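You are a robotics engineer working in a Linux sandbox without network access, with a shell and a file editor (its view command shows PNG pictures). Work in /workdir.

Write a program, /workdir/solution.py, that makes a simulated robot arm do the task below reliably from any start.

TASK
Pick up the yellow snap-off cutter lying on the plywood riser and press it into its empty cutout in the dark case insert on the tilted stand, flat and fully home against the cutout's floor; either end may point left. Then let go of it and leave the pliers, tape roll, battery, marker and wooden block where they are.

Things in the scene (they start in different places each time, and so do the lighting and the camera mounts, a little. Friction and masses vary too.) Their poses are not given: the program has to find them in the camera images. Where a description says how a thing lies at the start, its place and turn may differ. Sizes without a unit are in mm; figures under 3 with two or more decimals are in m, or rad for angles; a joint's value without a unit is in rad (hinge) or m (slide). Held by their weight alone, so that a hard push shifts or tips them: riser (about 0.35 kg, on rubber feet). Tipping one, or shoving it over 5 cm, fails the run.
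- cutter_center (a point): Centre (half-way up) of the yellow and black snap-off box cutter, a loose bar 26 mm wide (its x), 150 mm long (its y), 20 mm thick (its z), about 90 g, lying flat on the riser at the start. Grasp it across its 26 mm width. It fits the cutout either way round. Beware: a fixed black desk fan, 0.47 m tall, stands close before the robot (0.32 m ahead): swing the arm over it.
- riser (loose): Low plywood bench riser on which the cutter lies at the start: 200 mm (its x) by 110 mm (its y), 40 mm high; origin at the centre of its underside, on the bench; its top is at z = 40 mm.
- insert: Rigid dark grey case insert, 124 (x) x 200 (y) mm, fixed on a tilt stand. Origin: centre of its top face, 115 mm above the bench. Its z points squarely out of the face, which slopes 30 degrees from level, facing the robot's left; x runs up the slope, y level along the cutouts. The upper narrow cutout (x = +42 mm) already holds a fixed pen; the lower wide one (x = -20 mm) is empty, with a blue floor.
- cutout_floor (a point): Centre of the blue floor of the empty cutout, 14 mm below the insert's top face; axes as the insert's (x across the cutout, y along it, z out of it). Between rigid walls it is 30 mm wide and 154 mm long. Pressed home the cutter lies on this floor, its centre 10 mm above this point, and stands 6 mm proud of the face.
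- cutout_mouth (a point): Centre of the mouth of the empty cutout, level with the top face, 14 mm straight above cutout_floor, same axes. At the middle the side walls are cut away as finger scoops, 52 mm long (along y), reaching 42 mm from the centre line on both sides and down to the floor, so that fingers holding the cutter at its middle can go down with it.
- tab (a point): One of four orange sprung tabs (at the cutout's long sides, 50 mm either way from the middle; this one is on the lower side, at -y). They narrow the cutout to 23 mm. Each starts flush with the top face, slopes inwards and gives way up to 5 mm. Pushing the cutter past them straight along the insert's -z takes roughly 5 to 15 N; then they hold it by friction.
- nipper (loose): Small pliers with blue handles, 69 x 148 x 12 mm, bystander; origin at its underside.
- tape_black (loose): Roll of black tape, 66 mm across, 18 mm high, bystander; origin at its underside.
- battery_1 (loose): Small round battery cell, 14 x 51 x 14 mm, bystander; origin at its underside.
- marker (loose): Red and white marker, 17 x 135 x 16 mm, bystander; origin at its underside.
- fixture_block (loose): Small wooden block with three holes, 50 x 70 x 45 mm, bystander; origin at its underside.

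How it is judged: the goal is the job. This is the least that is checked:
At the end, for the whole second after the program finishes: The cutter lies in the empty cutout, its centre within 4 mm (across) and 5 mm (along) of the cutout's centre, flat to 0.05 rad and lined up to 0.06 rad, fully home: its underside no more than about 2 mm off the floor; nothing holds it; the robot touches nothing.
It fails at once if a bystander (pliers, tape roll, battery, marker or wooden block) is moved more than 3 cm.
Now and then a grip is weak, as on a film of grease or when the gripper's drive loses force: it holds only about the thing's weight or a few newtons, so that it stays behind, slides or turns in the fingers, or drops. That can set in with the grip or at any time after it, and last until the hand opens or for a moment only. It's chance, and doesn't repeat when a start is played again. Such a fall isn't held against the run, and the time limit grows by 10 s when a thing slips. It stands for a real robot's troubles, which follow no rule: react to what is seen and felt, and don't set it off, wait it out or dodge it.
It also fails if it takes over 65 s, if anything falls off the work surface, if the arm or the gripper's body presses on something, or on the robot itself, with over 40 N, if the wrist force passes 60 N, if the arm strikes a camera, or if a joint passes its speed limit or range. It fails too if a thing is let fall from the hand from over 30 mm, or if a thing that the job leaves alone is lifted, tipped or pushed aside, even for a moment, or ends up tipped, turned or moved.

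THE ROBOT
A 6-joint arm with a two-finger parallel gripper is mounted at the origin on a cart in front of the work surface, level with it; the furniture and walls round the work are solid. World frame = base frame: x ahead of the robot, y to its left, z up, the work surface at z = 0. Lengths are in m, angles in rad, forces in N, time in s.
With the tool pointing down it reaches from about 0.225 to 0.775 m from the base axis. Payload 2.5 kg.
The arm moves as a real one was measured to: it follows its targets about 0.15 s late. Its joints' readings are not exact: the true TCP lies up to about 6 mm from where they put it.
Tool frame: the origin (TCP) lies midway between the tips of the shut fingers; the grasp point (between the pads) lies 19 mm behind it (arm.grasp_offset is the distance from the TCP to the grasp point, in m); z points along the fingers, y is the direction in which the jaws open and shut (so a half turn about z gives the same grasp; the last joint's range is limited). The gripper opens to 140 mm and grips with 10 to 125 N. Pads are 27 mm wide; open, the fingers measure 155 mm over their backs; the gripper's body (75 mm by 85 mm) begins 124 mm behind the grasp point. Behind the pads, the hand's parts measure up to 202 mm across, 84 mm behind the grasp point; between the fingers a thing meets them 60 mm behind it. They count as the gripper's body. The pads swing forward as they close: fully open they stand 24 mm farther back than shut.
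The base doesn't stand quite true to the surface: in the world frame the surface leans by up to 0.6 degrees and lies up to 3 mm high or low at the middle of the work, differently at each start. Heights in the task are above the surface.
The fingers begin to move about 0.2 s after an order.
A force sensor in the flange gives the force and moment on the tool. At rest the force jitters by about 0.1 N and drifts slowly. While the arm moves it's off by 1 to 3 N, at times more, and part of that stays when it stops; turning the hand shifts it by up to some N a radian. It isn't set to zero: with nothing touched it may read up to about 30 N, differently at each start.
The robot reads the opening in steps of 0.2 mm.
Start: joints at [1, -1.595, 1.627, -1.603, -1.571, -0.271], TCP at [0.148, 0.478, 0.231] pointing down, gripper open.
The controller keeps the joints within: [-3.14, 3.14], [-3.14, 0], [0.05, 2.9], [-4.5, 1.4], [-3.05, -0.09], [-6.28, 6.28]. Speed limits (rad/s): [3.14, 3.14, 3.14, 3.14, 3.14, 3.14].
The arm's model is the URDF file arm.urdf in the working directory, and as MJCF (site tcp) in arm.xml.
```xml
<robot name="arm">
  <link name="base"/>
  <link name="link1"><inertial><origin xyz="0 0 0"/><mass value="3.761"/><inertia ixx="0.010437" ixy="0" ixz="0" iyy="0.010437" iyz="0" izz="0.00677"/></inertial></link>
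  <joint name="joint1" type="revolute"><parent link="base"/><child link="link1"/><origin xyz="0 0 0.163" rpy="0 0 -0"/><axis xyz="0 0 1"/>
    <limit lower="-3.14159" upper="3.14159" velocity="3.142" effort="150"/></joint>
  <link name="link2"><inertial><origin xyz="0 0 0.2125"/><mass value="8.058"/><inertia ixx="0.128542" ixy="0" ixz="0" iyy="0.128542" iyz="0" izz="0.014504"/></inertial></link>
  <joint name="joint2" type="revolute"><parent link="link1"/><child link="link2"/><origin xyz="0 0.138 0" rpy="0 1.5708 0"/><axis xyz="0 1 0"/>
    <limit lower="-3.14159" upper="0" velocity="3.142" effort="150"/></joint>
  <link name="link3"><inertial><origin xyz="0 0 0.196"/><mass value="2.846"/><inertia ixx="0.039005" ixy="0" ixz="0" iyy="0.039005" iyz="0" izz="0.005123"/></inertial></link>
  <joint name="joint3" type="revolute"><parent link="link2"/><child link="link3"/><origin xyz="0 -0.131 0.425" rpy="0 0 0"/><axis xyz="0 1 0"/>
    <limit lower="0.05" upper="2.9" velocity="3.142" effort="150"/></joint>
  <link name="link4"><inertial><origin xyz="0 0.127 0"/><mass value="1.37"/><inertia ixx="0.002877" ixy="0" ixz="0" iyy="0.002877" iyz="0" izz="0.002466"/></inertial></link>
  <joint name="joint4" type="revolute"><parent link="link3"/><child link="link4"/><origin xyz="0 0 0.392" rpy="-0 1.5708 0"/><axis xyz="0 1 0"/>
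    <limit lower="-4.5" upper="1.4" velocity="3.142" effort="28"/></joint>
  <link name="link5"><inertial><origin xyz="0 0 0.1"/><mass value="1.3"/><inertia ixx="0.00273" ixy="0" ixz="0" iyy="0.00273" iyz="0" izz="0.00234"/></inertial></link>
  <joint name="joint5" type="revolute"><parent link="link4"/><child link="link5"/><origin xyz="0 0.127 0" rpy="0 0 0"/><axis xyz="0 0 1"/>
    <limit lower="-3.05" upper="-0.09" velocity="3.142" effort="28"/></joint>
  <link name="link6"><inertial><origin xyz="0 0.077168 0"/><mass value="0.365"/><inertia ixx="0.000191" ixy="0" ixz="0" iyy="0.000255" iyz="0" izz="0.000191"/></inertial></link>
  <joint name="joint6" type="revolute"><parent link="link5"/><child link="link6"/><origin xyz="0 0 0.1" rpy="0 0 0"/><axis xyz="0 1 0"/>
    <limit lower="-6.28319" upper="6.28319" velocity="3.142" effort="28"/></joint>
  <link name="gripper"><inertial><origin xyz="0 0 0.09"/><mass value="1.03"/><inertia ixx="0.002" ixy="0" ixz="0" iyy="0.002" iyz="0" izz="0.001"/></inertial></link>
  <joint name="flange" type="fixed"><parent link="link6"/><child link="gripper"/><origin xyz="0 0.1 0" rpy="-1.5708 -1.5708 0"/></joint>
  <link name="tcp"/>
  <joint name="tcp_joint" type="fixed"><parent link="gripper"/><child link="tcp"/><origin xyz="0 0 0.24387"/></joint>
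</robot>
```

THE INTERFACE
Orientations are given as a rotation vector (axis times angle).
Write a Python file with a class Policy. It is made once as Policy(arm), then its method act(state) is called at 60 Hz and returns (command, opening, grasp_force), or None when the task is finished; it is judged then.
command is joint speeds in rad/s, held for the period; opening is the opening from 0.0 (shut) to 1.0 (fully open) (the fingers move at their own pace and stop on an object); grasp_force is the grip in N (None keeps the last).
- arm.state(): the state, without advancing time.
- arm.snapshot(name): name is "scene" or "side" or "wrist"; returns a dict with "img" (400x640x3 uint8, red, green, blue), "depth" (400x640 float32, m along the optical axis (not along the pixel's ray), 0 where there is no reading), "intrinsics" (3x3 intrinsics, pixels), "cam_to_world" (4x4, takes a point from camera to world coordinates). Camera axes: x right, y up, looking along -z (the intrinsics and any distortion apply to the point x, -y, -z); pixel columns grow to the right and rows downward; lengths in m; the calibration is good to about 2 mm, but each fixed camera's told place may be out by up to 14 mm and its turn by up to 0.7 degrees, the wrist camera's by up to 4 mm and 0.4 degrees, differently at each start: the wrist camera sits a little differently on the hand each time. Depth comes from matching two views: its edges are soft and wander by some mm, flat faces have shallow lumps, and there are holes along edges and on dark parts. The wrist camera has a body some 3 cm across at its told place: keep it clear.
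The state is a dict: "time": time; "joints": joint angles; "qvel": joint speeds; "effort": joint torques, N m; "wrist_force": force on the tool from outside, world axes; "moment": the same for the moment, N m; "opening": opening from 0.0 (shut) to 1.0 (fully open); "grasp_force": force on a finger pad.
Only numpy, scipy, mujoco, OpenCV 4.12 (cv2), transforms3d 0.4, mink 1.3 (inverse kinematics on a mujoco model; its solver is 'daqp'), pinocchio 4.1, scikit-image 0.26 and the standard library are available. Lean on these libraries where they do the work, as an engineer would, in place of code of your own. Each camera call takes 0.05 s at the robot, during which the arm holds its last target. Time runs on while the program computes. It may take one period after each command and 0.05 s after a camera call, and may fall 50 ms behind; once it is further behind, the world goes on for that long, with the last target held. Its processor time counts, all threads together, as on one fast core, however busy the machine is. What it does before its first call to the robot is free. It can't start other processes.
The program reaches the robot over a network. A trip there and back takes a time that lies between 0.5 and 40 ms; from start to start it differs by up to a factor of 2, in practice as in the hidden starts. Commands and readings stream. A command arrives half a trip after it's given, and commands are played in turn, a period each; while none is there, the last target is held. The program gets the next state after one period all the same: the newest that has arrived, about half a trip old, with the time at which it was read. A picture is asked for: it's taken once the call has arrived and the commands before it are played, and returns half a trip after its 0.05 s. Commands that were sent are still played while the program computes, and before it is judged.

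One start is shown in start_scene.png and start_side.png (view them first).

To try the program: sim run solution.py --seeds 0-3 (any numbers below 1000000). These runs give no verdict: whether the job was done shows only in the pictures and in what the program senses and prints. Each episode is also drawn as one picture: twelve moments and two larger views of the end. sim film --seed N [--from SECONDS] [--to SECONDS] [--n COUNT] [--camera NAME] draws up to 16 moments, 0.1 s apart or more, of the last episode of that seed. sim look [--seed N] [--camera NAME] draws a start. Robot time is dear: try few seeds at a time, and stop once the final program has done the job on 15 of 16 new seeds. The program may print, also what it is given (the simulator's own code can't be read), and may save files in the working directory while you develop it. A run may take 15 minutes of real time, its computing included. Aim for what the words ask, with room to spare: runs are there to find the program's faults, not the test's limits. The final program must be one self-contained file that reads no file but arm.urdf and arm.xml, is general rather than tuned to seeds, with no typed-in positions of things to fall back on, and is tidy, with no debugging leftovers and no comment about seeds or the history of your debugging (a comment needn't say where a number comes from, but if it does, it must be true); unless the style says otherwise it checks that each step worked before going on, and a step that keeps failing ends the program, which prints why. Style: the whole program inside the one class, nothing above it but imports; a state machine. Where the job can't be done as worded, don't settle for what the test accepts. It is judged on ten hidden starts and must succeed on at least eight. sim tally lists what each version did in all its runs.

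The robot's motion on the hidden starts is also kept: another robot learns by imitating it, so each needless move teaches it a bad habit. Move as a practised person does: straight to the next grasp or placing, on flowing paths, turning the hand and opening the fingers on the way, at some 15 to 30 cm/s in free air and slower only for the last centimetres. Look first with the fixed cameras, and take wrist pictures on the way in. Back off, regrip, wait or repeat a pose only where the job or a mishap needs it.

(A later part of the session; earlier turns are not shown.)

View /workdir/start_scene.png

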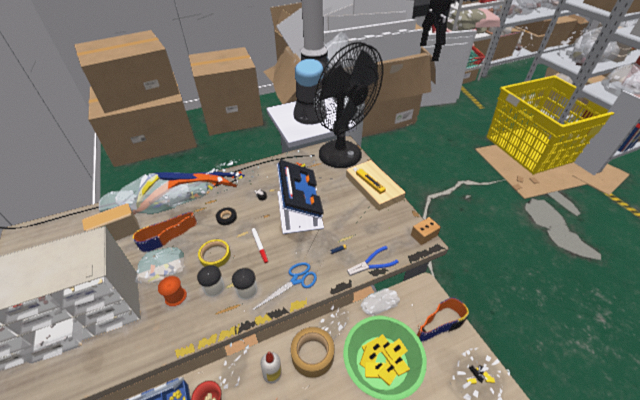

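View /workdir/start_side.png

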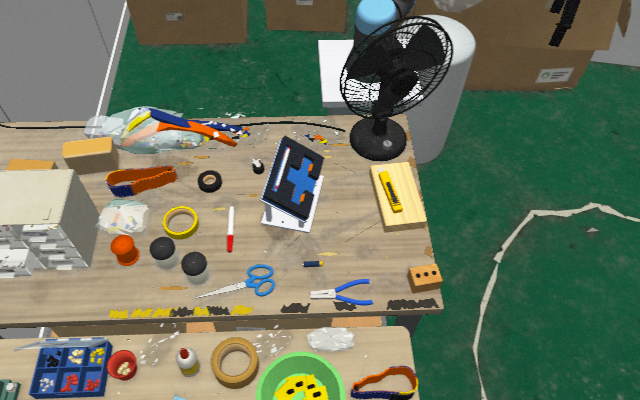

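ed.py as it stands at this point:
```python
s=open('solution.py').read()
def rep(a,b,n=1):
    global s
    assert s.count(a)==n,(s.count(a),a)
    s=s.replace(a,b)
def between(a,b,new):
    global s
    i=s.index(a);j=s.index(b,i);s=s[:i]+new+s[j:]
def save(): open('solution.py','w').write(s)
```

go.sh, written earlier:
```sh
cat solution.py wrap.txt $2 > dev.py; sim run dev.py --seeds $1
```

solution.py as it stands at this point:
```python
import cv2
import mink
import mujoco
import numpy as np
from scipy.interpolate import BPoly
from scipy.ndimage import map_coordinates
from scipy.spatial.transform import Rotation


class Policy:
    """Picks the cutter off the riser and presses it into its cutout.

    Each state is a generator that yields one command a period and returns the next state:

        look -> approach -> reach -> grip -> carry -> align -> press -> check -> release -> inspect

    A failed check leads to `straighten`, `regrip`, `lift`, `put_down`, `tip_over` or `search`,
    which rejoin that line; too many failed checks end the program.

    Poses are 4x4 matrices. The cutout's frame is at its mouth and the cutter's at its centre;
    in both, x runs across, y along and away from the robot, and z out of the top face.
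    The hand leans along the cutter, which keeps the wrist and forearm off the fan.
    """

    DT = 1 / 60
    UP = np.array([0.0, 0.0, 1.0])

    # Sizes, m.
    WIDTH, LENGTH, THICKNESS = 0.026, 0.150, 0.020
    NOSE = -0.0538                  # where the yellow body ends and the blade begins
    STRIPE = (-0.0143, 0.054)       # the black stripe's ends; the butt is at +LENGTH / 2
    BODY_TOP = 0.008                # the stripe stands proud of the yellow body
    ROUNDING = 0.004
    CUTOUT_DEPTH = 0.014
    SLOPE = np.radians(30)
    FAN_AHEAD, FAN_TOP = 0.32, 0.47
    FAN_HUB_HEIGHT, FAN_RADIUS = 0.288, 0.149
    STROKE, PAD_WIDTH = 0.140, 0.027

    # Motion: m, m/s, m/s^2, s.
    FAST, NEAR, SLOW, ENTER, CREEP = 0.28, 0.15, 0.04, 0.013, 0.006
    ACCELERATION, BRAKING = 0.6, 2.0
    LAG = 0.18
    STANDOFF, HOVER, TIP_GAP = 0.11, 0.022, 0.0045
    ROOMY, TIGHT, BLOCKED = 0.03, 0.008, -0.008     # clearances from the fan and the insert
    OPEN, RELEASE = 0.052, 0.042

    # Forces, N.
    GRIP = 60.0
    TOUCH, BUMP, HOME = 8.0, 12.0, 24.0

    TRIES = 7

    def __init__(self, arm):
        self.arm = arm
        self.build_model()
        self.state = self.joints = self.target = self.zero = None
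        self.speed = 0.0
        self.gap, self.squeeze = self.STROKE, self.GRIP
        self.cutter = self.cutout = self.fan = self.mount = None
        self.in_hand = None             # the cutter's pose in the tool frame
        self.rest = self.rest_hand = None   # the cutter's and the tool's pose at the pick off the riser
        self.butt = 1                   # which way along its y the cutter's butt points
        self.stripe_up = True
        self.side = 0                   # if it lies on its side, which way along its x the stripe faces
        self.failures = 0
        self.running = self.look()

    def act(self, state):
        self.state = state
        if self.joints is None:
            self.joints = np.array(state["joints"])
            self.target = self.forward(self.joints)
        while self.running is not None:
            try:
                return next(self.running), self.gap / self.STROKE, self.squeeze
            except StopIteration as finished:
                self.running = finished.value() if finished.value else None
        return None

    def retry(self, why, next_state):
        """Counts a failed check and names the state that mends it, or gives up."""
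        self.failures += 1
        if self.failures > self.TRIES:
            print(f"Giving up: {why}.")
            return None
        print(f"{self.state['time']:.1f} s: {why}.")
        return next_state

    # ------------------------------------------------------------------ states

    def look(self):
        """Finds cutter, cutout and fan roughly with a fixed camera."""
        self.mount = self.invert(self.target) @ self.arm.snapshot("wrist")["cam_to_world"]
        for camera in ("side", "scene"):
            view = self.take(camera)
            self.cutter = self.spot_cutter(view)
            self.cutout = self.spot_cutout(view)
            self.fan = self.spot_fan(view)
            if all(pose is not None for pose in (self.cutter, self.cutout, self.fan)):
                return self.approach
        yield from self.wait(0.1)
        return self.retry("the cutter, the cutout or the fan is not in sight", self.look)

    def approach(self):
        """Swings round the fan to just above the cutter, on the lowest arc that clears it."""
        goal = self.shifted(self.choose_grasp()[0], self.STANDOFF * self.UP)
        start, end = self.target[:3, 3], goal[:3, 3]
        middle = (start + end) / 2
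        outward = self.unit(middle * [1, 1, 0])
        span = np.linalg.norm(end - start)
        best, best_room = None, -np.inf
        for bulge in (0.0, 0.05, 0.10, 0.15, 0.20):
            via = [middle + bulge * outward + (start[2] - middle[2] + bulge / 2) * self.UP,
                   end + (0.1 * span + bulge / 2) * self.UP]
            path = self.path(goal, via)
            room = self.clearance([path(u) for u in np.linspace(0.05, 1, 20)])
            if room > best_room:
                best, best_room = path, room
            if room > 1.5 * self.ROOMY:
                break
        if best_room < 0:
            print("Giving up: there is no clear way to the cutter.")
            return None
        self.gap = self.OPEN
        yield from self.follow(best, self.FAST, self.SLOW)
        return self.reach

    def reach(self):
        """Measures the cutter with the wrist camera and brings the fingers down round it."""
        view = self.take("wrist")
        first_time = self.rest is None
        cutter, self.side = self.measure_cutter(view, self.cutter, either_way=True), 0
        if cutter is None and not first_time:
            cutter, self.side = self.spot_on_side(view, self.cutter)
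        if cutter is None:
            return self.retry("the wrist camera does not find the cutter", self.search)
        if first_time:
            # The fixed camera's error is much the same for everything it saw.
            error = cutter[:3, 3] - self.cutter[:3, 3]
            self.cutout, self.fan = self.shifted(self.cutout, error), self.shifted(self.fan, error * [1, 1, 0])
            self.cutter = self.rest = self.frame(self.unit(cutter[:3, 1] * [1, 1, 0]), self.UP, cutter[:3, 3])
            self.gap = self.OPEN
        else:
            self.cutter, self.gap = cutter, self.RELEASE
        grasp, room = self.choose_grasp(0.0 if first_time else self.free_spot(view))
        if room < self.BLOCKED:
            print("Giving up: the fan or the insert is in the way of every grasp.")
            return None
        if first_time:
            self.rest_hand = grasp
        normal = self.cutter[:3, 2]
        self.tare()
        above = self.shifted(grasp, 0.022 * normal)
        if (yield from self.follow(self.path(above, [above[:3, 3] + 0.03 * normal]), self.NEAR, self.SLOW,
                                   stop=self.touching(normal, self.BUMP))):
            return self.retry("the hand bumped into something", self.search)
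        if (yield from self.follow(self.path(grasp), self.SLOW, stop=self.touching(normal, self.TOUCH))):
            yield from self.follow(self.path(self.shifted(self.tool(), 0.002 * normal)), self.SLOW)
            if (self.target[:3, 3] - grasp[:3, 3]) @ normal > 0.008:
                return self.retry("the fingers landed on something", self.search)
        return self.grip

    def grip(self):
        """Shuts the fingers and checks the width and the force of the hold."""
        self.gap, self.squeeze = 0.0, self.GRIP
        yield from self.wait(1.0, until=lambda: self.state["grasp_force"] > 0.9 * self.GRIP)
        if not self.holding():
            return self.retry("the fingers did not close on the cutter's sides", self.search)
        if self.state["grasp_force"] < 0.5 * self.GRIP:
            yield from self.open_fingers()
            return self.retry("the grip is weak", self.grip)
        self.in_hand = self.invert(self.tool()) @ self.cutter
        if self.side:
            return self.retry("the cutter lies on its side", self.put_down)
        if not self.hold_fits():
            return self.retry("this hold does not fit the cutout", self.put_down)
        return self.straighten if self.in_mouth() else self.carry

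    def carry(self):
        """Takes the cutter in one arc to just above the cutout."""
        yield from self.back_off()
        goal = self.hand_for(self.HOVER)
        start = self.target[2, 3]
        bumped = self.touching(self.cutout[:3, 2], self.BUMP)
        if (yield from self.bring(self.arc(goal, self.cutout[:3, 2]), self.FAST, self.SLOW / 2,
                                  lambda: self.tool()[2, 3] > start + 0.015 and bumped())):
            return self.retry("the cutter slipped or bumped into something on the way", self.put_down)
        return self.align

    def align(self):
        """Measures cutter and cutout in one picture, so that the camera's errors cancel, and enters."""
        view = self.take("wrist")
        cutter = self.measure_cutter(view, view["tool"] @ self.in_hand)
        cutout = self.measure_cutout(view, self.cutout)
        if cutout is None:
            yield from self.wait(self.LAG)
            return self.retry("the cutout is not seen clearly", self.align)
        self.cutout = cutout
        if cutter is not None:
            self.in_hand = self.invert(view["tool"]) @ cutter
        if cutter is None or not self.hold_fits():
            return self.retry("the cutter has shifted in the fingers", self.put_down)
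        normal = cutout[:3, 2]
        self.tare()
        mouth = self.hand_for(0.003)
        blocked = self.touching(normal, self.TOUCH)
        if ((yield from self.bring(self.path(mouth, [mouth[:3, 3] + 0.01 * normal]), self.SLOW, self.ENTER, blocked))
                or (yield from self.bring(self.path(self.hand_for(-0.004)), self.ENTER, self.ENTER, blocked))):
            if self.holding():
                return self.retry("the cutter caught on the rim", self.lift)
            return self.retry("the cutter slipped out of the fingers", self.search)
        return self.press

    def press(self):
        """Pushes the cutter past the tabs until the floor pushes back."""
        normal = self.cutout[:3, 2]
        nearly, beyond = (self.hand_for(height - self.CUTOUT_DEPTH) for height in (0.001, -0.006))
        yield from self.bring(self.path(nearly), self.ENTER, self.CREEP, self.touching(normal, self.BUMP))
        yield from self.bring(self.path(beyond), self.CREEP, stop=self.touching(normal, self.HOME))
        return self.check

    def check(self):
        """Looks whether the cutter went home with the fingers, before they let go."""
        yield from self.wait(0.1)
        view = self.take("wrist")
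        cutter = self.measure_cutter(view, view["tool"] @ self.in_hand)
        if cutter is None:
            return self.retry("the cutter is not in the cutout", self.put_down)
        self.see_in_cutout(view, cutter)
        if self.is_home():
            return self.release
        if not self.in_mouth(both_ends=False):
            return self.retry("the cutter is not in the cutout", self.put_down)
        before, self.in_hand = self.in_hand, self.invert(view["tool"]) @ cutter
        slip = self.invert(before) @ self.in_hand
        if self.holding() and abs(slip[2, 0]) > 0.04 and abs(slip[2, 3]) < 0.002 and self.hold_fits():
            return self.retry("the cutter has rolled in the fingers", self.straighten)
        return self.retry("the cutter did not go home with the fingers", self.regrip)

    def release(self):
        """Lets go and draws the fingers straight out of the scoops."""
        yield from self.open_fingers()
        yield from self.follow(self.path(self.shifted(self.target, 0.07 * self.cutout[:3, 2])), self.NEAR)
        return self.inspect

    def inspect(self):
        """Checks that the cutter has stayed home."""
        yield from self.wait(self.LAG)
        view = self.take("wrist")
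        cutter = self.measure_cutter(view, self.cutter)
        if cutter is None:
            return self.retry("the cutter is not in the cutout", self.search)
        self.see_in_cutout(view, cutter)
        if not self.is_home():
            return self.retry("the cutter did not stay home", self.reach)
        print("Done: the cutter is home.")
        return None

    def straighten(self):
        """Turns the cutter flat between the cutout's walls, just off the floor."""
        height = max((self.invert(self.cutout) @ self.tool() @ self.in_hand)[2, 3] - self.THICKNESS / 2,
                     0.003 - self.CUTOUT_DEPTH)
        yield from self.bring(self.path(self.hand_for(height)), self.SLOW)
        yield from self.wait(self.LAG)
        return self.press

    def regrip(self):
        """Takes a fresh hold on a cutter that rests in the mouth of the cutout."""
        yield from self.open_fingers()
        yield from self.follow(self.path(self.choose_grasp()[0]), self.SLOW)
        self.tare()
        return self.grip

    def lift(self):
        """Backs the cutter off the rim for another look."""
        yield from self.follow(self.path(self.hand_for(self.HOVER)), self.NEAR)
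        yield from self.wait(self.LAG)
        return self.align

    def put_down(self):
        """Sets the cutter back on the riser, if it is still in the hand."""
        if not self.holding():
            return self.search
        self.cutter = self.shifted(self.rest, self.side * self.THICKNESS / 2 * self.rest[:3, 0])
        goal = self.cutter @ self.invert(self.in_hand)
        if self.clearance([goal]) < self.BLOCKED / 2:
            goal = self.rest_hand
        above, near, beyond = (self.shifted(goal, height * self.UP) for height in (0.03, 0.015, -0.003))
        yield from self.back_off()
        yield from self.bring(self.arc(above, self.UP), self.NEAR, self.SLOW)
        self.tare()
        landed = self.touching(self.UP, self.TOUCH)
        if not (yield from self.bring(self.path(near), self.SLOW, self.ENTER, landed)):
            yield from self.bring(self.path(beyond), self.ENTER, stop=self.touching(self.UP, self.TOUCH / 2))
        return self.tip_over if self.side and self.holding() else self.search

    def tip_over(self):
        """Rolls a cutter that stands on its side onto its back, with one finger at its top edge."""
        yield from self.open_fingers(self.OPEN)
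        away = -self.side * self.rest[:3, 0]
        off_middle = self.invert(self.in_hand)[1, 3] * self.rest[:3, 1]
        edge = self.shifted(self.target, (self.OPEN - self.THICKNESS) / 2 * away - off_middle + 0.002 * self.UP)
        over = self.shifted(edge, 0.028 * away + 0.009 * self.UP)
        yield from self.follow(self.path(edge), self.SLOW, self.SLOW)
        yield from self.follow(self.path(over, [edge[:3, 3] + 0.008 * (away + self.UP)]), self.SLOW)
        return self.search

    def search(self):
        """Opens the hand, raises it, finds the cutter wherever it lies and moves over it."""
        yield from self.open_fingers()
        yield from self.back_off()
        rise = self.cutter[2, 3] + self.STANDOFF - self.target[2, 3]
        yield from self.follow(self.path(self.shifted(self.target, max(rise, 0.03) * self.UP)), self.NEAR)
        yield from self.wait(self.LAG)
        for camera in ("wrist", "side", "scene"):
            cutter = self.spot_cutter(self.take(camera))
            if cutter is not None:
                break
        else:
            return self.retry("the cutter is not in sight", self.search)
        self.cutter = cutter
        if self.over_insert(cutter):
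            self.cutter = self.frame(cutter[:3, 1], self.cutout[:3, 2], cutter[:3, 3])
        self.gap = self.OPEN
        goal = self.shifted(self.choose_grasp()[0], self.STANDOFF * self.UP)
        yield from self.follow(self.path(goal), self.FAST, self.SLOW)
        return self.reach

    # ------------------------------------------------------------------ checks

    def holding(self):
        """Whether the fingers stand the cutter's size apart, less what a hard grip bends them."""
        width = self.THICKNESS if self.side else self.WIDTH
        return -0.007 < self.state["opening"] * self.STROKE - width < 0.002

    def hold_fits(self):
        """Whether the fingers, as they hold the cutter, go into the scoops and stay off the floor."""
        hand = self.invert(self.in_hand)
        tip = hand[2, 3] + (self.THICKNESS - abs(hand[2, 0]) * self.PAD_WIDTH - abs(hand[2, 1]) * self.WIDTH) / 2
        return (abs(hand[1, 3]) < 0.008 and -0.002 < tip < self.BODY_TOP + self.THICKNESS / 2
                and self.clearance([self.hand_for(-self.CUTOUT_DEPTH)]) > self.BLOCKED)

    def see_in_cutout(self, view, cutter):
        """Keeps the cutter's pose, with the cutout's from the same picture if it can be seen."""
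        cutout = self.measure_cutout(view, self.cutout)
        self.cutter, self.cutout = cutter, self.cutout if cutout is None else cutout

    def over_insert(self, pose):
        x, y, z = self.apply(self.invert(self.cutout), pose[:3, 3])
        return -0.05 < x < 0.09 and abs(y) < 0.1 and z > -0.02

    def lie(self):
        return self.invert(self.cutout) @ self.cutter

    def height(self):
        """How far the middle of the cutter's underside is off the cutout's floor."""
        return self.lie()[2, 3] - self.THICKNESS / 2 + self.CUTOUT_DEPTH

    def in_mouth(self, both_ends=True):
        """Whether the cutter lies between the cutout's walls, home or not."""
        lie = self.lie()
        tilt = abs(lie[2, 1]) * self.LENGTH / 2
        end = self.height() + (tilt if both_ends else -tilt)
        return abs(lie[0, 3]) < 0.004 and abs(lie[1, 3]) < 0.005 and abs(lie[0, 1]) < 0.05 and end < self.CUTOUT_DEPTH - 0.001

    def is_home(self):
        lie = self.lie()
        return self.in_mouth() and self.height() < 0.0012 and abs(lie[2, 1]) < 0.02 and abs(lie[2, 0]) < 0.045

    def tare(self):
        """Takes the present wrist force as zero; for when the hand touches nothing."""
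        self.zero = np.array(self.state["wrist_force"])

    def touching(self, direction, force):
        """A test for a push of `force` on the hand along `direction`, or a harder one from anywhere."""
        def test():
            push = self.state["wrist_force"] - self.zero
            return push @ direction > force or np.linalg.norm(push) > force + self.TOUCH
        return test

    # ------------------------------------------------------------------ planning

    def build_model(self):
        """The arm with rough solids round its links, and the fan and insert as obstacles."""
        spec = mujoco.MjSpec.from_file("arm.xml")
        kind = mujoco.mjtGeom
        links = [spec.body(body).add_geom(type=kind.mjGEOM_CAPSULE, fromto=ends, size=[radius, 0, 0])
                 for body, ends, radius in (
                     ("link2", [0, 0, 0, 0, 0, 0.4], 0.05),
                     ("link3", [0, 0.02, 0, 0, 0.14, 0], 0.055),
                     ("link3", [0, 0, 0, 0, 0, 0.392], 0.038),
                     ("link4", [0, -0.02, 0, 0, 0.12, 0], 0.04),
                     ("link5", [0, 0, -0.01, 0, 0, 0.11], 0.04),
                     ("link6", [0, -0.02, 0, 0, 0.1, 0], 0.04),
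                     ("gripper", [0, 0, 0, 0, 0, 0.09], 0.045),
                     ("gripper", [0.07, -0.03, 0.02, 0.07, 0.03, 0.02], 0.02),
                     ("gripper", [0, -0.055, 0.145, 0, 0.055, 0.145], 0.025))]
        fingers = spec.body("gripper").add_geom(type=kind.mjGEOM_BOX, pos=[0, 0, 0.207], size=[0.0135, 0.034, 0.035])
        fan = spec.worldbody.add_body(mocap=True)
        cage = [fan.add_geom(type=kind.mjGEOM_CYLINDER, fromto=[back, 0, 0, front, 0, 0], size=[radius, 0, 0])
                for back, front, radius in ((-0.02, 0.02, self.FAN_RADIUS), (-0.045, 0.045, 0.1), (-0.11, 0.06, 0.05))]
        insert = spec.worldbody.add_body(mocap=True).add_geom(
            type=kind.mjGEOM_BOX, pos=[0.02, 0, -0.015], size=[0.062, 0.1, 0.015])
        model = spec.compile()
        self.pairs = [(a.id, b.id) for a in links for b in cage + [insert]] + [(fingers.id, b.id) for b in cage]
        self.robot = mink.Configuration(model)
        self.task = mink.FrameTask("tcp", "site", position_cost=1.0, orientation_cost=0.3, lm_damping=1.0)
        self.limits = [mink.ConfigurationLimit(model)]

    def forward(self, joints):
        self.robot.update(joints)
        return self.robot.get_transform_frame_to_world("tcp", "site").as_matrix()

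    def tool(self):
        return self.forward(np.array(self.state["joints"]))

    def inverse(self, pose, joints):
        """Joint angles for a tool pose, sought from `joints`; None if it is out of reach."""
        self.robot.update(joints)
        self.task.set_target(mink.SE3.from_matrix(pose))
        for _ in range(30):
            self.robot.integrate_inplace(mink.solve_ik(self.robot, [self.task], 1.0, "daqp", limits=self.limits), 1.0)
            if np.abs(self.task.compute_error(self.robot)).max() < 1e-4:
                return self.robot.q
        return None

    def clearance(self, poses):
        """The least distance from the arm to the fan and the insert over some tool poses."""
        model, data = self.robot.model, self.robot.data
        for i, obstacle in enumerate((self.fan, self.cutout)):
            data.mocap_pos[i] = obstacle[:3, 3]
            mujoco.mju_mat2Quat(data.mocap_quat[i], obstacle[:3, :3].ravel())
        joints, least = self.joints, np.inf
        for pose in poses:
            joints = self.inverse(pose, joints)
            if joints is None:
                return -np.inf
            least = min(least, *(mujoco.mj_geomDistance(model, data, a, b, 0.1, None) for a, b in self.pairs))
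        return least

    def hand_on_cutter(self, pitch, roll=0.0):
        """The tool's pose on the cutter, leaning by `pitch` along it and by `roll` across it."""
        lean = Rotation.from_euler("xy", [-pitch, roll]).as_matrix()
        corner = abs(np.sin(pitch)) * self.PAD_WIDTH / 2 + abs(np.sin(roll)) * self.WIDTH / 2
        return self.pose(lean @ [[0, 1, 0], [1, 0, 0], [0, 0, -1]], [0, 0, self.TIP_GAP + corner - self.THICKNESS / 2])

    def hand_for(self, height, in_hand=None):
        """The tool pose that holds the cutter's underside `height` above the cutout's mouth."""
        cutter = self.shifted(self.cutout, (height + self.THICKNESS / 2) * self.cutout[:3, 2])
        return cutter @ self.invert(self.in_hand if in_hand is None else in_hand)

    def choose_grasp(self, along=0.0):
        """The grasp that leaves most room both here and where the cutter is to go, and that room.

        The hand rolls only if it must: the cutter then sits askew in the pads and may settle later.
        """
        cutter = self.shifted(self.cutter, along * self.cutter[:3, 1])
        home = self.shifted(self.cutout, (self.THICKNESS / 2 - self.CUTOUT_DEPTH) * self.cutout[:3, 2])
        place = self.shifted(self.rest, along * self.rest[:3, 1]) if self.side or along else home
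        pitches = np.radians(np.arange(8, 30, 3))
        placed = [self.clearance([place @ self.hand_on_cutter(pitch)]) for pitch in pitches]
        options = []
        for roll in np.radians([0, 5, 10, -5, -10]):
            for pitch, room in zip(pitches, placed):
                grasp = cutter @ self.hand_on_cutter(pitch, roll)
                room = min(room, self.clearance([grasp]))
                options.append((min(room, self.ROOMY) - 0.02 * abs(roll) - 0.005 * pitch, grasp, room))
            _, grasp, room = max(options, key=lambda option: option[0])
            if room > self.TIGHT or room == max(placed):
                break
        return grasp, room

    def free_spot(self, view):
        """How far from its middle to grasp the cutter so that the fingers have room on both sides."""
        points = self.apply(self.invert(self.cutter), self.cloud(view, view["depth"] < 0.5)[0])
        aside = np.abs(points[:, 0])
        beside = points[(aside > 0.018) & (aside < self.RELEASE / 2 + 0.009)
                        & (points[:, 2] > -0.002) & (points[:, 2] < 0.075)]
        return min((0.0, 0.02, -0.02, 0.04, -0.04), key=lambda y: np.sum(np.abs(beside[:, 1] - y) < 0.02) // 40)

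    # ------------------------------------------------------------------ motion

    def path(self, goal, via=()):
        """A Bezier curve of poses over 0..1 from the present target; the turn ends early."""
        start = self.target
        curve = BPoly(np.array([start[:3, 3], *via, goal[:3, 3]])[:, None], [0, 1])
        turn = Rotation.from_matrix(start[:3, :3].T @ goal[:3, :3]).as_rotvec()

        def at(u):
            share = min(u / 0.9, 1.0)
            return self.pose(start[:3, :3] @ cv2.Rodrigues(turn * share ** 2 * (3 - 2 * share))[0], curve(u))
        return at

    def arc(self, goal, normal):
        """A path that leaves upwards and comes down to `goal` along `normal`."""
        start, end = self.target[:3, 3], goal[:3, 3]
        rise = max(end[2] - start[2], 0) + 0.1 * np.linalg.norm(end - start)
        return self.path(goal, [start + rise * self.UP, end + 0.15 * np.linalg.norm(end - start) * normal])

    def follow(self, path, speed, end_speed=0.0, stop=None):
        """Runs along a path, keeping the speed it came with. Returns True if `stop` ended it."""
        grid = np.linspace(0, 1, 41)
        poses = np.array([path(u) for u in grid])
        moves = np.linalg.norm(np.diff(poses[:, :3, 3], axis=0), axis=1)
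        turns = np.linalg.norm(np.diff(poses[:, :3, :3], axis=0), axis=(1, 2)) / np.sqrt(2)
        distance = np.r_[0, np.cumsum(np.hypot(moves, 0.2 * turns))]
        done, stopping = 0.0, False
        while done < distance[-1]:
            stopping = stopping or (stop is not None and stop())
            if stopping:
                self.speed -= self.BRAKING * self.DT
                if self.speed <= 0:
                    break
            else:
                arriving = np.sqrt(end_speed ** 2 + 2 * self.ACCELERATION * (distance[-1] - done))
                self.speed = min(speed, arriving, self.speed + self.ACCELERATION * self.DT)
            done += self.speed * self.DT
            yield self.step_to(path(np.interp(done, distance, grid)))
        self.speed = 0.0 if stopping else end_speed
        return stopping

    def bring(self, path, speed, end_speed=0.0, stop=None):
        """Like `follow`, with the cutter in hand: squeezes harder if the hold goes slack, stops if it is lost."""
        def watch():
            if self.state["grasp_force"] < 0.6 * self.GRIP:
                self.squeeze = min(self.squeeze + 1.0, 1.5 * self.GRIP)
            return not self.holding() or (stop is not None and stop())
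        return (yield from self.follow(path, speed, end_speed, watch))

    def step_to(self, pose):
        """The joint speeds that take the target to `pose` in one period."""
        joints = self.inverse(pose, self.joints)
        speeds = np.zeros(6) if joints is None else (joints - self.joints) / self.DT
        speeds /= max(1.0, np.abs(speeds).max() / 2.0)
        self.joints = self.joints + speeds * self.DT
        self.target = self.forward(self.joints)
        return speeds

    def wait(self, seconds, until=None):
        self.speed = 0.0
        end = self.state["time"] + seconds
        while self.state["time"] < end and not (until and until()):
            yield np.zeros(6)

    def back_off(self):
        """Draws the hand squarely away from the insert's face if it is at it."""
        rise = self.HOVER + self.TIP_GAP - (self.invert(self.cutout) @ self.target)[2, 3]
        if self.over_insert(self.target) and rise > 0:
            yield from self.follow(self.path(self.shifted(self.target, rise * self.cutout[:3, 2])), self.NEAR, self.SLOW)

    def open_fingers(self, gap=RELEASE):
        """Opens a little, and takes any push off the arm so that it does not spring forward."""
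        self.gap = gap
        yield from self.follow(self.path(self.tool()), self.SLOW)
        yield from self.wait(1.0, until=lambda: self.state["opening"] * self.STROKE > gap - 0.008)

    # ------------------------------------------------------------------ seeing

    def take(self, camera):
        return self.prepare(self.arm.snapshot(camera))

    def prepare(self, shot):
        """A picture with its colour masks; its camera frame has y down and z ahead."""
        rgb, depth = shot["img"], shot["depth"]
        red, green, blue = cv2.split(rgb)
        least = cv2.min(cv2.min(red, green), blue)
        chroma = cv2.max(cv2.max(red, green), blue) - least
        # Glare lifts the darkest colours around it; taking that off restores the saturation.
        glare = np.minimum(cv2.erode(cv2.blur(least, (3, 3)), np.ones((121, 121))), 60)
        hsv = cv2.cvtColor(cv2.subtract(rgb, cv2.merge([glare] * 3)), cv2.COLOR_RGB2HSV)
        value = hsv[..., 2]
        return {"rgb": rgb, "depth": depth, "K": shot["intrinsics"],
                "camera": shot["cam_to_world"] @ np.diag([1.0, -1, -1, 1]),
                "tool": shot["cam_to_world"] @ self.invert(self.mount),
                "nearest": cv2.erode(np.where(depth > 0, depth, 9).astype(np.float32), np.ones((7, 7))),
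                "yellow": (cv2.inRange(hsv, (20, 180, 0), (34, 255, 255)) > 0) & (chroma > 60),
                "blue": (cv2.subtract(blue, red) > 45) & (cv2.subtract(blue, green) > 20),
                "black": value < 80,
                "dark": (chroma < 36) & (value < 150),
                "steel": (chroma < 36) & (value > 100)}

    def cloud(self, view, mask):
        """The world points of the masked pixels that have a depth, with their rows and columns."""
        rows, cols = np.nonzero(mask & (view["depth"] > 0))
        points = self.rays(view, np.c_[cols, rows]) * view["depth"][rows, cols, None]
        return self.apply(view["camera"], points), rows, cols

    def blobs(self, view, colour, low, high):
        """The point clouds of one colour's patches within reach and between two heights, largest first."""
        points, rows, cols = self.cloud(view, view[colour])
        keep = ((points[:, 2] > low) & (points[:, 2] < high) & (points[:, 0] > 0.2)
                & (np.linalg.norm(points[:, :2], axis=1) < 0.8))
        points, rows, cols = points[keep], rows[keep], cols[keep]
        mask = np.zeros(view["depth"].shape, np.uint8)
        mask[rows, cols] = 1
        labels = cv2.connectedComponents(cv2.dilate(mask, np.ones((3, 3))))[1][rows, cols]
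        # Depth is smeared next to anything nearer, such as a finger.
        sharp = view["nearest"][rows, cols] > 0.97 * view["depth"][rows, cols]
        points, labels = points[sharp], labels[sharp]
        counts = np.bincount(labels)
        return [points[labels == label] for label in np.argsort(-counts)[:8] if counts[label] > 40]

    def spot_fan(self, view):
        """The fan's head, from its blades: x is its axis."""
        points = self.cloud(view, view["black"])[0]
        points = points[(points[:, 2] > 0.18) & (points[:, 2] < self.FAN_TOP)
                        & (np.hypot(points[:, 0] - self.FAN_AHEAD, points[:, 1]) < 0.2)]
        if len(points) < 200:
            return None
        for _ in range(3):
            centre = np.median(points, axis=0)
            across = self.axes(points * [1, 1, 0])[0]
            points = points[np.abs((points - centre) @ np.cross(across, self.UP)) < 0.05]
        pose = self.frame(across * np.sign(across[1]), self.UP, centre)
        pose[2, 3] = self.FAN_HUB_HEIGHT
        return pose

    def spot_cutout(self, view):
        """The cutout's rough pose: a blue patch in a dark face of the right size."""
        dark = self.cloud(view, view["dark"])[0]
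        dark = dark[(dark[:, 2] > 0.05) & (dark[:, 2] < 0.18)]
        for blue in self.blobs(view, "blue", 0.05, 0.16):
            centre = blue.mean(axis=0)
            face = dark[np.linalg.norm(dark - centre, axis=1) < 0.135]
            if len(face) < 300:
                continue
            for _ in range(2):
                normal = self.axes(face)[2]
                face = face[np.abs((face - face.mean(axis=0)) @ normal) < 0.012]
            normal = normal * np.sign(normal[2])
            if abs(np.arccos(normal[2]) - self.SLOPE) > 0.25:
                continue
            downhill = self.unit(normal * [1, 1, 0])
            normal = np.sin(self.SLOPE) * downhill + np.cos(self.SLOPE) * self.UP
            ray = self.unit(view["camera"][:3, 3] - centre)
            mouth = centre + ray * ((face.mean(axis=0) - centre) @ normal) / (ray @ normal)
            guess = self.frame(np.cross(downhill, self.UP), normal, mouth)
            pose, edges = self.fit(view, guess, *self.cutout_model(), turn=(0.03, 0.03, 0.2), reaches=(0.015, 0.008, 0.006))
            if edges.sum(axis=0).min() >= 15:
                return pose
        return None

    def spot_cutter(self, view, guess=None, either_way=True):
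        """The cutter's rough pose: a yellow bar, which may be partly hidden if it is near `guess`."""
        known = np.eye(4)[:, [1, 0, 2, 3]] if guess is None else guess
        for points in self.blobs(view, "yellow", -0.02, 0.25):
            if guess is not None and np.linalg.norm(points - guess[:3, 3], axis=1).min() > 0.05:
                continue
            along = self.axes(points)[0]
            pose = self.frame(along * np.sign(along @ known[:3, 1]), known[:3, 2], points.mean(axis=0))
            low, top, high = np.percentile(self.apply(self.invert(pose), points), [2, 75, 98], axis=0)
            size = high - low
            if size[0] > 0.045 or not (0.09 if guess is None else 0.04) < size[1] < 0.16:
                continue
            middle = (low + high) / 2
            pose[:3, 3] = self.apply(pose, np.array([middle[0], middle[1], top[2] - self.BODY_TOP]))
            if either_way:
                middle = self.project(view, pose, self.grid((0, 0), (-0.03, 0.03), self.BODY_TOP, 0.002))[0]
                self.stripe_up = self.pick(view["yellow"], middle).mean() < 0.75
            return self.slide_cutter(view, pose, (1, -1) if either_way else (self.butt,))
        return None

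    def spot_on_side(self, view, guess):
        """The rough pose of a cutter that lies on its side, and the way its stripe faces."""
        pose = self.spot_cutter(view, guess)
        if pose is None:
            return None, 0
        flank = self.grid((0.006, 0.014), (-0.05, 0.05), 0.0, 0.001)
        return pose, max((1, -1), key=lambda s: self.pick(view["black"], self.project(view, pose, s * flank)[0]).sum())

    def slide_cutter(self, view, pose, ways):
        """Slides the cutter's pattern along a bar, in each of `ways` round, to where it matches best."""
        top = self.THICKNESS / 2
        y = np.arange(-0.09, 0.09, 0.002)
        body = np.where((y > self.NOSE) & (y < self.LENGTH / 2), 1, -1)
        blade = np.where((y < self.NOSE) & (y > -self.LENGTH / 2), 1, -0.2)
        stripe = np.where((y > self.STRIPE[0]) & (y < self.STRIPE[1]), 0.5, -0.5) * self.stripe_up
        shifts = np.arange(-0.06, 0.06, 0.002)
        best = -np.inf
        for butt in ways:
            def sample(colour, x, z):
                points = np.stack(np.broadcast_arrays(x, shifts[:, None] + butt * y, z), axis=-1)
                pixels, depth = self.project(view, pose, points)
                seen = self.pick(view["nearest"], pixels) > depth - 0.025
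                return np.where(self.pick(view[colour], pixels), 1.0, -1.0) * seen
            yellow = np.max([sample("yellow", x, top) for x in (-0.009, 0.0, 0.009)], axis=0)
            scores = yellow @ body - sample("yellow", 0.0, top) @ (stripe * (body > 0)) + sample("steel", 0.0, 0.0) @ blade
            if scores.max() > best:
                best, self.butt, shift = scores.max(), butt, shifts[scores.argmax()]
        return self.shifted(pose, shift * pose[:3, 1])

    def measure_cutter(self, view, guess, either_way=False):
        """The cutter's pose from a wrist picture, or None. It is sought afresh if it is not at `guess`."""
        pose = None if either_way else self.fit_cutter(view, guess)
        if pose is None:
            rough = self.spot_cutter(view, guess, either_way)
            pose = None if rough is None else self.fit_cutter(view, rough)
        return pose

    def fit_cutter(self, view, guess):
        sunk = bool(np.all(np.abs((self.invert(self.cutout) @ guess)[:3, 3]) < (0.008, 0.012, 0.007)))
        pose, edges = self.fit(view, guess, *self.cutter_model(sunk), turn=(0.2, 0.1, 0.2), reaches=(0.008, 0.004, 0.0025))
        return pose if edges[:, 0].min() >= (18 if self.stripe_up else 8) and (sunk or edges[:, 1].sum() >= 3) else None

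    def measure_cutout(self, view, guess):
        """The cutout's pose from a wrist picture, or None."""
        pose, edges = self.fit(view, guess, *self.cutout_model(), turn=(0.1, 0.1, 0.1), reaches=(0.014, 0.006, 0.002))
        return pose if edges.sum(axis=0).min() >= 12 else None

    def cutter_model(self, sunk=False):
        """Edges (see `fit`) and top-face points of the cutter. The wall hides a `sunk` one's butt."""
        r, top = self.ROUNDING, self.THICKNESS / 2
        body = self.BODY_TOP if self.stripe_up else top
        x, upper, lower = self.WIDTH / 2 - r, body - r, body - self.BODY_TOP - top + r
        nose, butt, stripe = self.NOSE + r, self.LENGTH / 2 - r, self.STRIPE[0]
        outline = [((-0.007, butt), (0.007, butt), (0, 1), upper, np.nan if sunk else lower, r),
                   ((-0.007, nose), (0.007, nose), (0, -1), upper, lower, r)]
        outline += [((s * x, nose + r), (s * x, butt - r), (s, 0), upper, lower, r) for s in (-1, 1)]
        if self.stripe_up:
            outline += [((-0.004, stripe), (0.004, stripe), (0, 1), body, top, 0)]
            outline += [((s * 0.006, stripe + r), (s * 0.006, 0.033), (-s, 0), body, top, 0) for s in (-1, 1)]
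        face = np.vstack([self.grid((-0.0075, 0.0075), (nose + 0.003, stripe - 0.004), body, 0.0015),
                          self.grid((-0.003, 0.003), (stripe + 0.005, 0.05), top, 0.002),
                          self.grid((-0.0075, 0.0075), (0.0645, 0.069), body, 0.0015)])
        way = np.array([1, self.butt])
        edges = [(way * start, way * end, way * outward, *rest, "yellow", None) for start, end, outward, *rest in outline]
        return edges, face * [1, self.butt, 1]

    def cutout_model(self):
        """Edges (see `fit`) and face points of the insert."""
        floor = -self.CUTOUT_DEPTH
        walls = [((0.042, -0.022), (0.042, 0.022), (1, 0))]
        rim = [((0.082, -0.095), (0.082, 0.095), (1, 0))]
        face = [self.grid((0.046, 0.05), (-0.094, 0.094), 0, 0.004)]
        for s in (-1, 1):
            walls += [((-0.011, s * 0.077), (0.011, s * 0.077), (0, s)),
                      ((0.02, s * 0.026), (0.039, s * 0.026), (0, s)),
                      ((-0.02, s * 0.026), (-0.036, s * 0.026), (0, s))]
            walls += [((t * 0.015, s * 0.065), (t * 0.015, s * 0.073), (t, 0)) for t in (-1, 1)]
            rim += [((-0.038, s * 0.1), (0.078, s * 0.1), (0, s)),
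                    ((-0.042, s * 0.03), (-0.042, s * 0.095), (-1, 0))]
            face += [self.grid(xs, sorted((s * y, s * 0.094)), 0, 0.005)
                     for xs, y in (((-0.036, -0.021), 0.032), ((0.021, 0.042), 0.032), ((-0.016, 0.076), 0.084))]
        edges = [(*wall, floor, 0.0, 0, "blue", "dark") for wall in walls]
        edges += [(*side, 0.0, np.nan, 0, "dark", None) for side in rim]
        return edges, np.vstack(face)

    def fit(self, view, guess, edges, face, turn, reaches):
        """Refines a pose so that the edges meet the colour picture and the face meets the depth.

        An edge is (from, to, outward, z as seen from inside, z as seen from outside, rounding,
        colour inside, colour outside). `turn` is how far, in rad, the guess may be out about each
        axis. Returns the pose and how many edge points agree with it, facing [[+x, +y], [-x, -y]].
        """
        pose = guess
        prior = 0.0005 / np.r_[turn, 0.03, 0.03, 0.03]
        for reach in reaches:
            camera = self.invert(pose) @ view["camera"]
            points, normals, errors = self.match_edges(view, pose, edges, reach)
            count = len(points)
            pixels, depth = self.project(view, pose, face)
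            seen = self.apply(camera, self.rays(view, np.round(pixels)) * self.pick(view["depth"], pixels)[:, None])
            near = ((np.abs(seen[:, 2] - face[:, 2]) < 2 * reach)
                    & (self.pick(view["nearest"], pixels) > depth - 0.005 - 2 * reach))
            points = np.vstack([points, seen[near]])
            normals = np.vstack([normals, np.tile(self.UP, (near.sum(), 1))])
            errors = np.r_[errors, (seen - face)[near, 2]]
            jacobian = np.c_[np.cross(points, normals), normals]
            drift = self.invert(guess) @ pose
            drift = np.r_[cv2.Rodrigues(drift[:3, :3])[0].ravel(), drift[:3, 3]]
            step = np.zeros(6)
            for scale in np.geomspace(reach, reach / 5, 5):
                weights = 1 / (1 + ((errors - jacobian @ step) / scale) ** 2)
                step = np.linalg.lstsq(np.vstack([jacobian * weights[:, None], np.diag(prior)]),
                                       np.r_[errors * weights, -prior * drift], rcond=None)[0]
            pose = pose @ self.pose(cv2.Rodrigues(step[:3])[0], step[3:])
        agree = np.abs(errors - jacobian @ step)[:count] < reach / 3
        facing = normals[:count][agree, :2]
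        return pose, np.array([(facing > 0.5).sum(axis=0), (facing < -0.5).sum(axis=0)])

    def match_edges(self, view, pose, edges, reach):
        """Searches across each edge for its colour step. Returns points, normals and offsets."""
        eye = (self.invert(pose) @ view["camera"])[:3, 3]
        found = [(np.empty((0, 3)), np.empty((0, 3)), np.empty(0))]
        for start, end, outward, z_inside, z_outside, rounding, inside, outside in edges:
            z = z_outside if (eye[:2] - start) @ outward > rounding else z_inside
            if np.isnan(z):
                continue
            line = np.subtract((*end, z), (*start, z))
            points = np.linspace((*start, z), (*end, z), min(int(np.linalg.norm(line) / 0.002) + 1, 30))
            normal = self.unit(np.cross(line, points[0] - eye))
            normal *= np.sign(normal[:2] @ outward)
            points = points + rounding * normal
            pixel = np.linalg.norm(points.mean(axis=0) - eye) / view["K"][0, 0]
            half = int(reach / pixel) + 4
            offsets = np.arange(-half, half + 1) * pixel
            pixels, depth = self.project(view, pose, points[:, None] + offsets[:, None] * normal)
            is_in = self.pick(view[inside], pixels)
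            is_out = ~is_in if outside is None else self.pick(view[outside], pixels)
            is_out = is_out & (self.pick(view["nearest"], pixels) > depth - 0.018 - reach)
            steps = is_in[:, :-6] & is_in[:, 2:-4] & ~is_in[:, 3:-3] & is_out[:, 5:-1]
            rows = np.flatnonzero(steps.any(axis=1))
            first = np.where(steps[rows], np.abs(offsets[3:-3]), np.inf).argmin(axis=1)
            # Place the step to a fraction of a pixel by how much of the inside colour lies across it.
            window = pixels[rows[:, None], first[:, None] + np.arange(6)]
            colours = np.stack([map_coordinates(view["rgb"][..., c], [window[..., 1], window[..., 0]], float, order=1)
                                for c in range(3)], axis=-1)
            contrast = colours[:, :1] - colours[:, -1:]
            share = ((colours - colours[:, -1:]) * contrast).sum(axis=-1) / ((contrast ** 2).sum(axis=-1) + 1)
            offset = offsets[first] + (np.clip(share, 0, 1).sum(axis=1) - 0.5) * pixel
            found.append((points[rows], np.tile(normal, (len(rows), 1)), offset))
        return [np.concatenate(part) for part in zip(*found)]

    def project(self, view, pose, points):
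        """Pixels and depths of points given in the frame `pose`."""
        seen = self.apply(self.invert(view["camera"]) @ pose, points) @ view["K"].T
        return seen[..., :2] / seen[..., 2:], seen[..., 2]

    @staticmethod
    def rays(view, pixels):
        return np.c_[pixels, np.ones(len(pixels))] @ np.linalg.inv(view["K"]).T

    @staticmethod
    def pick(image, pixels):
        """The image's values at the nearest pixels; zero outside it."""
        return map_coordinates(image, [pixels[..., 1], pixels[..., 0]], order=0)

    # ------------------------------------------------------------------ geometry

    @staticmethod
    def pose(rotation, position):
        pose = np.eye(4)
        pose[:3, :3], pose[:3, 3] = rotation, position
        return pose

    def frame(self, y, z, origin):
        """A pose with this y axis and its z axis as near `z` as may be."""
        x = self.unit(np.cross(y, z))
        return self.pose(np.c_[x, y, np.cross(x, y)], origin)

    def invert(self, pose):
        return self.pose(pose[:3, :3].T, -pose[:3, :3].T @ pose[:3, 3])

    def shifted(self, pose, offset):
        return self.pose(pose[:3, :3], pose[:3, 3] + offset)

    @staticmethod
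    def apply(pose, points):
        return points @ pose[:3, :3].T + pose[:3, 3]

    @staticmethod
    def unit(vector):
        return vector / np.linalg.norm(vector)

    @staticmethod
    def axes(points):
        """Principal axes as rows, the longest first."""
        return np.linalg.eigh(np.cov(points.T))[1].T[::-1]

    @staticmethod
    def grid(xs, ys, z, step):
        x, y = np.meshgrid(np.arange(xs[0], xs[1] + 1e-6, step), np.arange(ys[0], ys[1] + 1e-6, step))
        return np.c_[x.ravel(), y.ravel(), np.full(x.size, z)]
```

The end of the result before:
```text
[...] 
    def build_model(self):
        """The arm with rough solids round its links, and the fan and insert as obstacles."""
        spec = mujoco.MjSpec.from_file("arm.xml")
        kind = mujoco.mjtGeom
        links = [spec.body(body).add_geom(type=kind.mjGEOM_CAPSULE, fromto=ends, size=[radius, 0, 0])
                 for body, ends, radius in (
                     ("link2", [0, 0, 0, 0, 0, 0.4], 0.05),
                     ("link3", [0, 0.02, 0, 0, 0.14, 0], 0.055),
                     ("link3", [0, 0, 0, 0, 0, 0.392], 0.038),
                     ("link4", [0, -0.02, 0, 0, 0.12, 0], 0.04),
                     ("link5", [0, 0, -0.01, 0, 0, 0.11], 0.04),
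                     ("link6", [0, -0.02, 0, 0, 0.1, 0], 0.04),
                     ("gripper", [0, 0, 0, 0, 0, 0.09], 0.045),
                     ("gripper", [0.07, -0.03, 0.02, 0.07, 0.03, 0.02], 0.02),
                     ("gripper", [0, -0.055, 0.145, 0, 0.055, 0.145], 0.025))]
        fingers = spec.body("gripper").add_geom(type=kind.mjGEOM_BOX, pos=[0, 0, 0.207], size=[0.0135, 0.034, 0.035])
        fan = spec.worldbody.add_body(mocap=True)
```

```bash
cd /workdir; python - <<'E'
from ed import *
between("        self.in_hand = None  ","        self.failures = 0",'''        self.in_hand = None                 # the cutter's pose in the tool frame
        self.rest = self.rest_hand = None   # the cutter's and the tool's pose at the pick off the riser
        self.butt = 1                       # which way along its y the cutter's butt points
        self.stripe_up, self.on_side = True, False
''')
between("        cutter, self.side = self.measure_cutter","        if cutter is None:\n            return self.retry(\"the wrist",'''        cutter = self.measure_cutter(view, self.cutter, either_way=True)
        self.on_side = cutter is None and not first_time
        if self.on_side:
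            cutter = self.spot_cutter(view, self.cutter)
''')
rep("        if self.side:\n","        if self.on_side:\n")
rep("self.cutter = self.shifted(self.rest, self.side * self.THICKNESS / 2 * self.rest[:3, 0])","self.cutter = self.rest")
rep("if self.side and self.holding()","if self.on_side and self.holding()")
rep("        away = -self.side * self.rest[:3, 0]\n",'''        view = self.take("wrist")
        away = -self.stripe_side(view, view["tool"] @ self.in_hand) * self.rest[:3, 0]
''')
rep("self.THICKNESS if self.side else","self.THICKNESS if self.on_side else")
rep("if self.side or along","if self.on_side or along")
between("    def spot_on_side","    def slide_cutter",'''    def stripe_side(self, view, pose):
        """Which way along its x the stripe faces, for a cutter on its side against the light riser."""
        def black_seen(side):
            pixels, depth = self.project(view, pose, side * self.grid((0.006, 0.014), (-0.05, 0.05), 0.0, 0.001))
            return np.sum(self.pick(view["black"], pixels) & (self.pick(view["nearest"], pixels) > depth - 0.02))
        return max((1, -1), key=black_seen)

''')
rep("bumped = self.touching(self.cutout[:3, 2], self.BUMP)","bumped = self.touching(self.cutout[:3, 2], self.HOME)")
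rep('''        print("Done: the cutter is home.")''','''        across, along = 1000 * self.lie()[:2, 3]
        print(f"Done: the cutter is home, stripe {'up' if self.stripe_up else 'down'}, {across:.1f} mm across, "
              f"{along:.1f} mm along, {1000 * self.height():.1f} mm up, {np.hypot(*self.lie()[2, :2]):.3f} rad off flat.")''')
rep('''    FAN_AHEAD, FAN_TOP = 0.32, 0.47
    FAN_HUB_HEIGHT, FAN_RADIUS = 0.288, 0.149
''','''    FAN_AHEAD, FAN_TOP = 0.32, 0.47             # bound the region in which the fan is sought
    FAN_HUB_HEIGHT, FAN_RADIUS = 0.288, 0.149   # its cage, as measured with the wrist camera
''')
rep("    NOSE = -0.0538                  #","    NOSE = -0.0538                              #")
rep("0.054)       # the black","0.054)                   # the black")
rep("    BODY_TOP = 0.008                #","    BODY_TOP = 0.008                            #")
rep('''        return abs(lie[0, 3]) < 0.004 and abs(lie[1, 3]) < 0.005 and abs(lie[0, 1]) < 0.05 and end < self.CUTOUT_DEPTH - 0.001''','''        return (abs(lie[0, 3]) < 0.004 and abs(lie[1, 3]) < 0.005 and abs(lie[0, 1]) < 0.05
                and end < self.CUTOUT_DEPTH - 0.001)''')
rep("    def over_insert(self, pose):\n",'    def over_insert(self, pose):\n        """Whether a pose lies on or above the insert\'s face."""\n')
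rep("    def lie(self):\n",'    def lie(self):\n        """The cutter\'s pose in the cutout\'s frame."""\n')
rep("    def is_home(self):\n",'    def is_home(self):\n        """Whether the cutter lies flat on the cutout\'s floor."""\n')
rep("    def fit_cutter(self, view, guess):\n",'    def fit_cutter(self, view, guess):\n        """The cutter\'s pose refined from `guess`, or None if too few of its edges are there."""\n')
rep("        known = np.eye(4)[:, [1, 0, 2, 3]] if guess is None else guess\n","        known = self.frame(np.array([1.0, 0, 0]), self.UP, 0) if guess is None else guess\n")
save()
E
grep -n "self.side" solution.py; sed -n '/def choose_grasp/,$p' solution.py | awk 'length>122'; python regress.py
sed -i '/def spot_on_side/,$d' inj.txt; sh go.sh 5,17 inj.txt | grep -v -e printed -e drawn
```

```text
            pose, edges = self.fit(view, guess, *self.cutout_model(), turn=(0.03, 0.03, 0.2), reaches=(0.015, 0.008, 0.006))
            scores = yellow @ body - sample("yellow", 0.0, top) @ (stripe * (body > 0)) + sample("steel", 0.0, 0.0) @ blade
        pose, edges = self.fit(view, guess, *self.cutter_model(sunk), turn=(0.2, 0.1, 0.2), reaches=(0.008, 0.004, 0.0025))
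data/r13690.pkl 8.75 reach True False 1 False
data/r44369.pkl 6.4 align True False 1 True
data/r93302.pkl 8.6333 reach True False 1 False
78 {'look': (129, 156, 173), 'fanx': (342, 356, 373), 'reach': (0, 51, 52), 'align': (0, 37, 38), 'coalign': (31, 38, 66), 'check': (30, 36, 38), 'cocheck': (24, 26, 33), 'inspect': (36, 46, 51), 'coinspect': (31, 46, 50)}
seed 5: ran (51.97 s, 0.1 s of it while the program computed)
  peaks (forces smoothed over 0.04 s; joint_speed as a share of its limit): {'wrist_N': 18.74, 'joint_speed': 0.32}
    tag 13690
      0.00 approach;  3.45 reach;  4.80 grip;  5.13 carry;6.5 s: the cutter has shifted in the fingers.
      6.50 put_down;  6.88 search;  8.75 reach;  10.15 grip;10.5 s: the cutter lies on its side.
      10.48 put_down;  12.87 tip_over;  15.13 search;  16.89 reach;  18.23 grip;18.6 s: the cutter lies on its side.
      18.56 put_down;  20.04 tip_over;  21.62 search;  23.24 reach;  24.57 grip;24.9 s: the cutter lies on its side.
      24.91 put_down;  26.46 tip_over;  28.04 search;  29.66 reach;  30.99 grip;31.3 s: the cutter lies on its side.
      31.32 put_down;  32.88 tip_over;  34.46 search;  36.09 reach;  37.42 grip;37.8 s: the cutter lies on its side.
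      37.76 put_down;  39.27 tip_over;  40.86 search;  42.49 reach;  43.83 grip;44.2 s: the cutter lies on its side.
      44.16 put_down;  45.67 tip_over;  47.26 search;  48.90 reach;  50.23 grip;Giving up: the cutter lies on its side.
      50.57 end;
    fan [ 0.357 -0.007  0.288] lie mm [-145.6 -125.1] h 34.4 roll/pitch/yaw [-27.3  -9.4  13.5] hand [-23.   0.] minGrip 0
seed 17: ran (25.19 s)
  peaks (forces smoothed over 0.04 s; joint_speed as a share of its limit): {'wrist_N': 28.22, 'joint_speed': 0.22}
    tag 93302
      0.00 approach;  3.48 reach;  4.80 grip;  5.13 carry;6.6 s: the cutter has shifted in the fingers.
      6.60 put_down;  7.02 search;  8.63 reach;  10.02 grip;10.3 s: the cutter lies on its side.
      10.35 put_down;  13.63 tip_over;  15.22 search;  16.78 reach;  18.12 grip;  18.43 carry;  19.96 align;  21.06 press;  22.56 check;  22.66 release;  23.66 inspect;Done: the cutter is home, stripe up, -0.6 mm across, 0.3 mm along, 0.0 mm up, 0.011 rad off flat.
      23.84 end;
    fan [ 0.362 -0.005  0.288] lie mm [-0.6  0.3] h 0.0 roll/pitch/yaw [-0.6 -0.1 -0.2] hand [-14.   1.] minGrip 0
2 run
```

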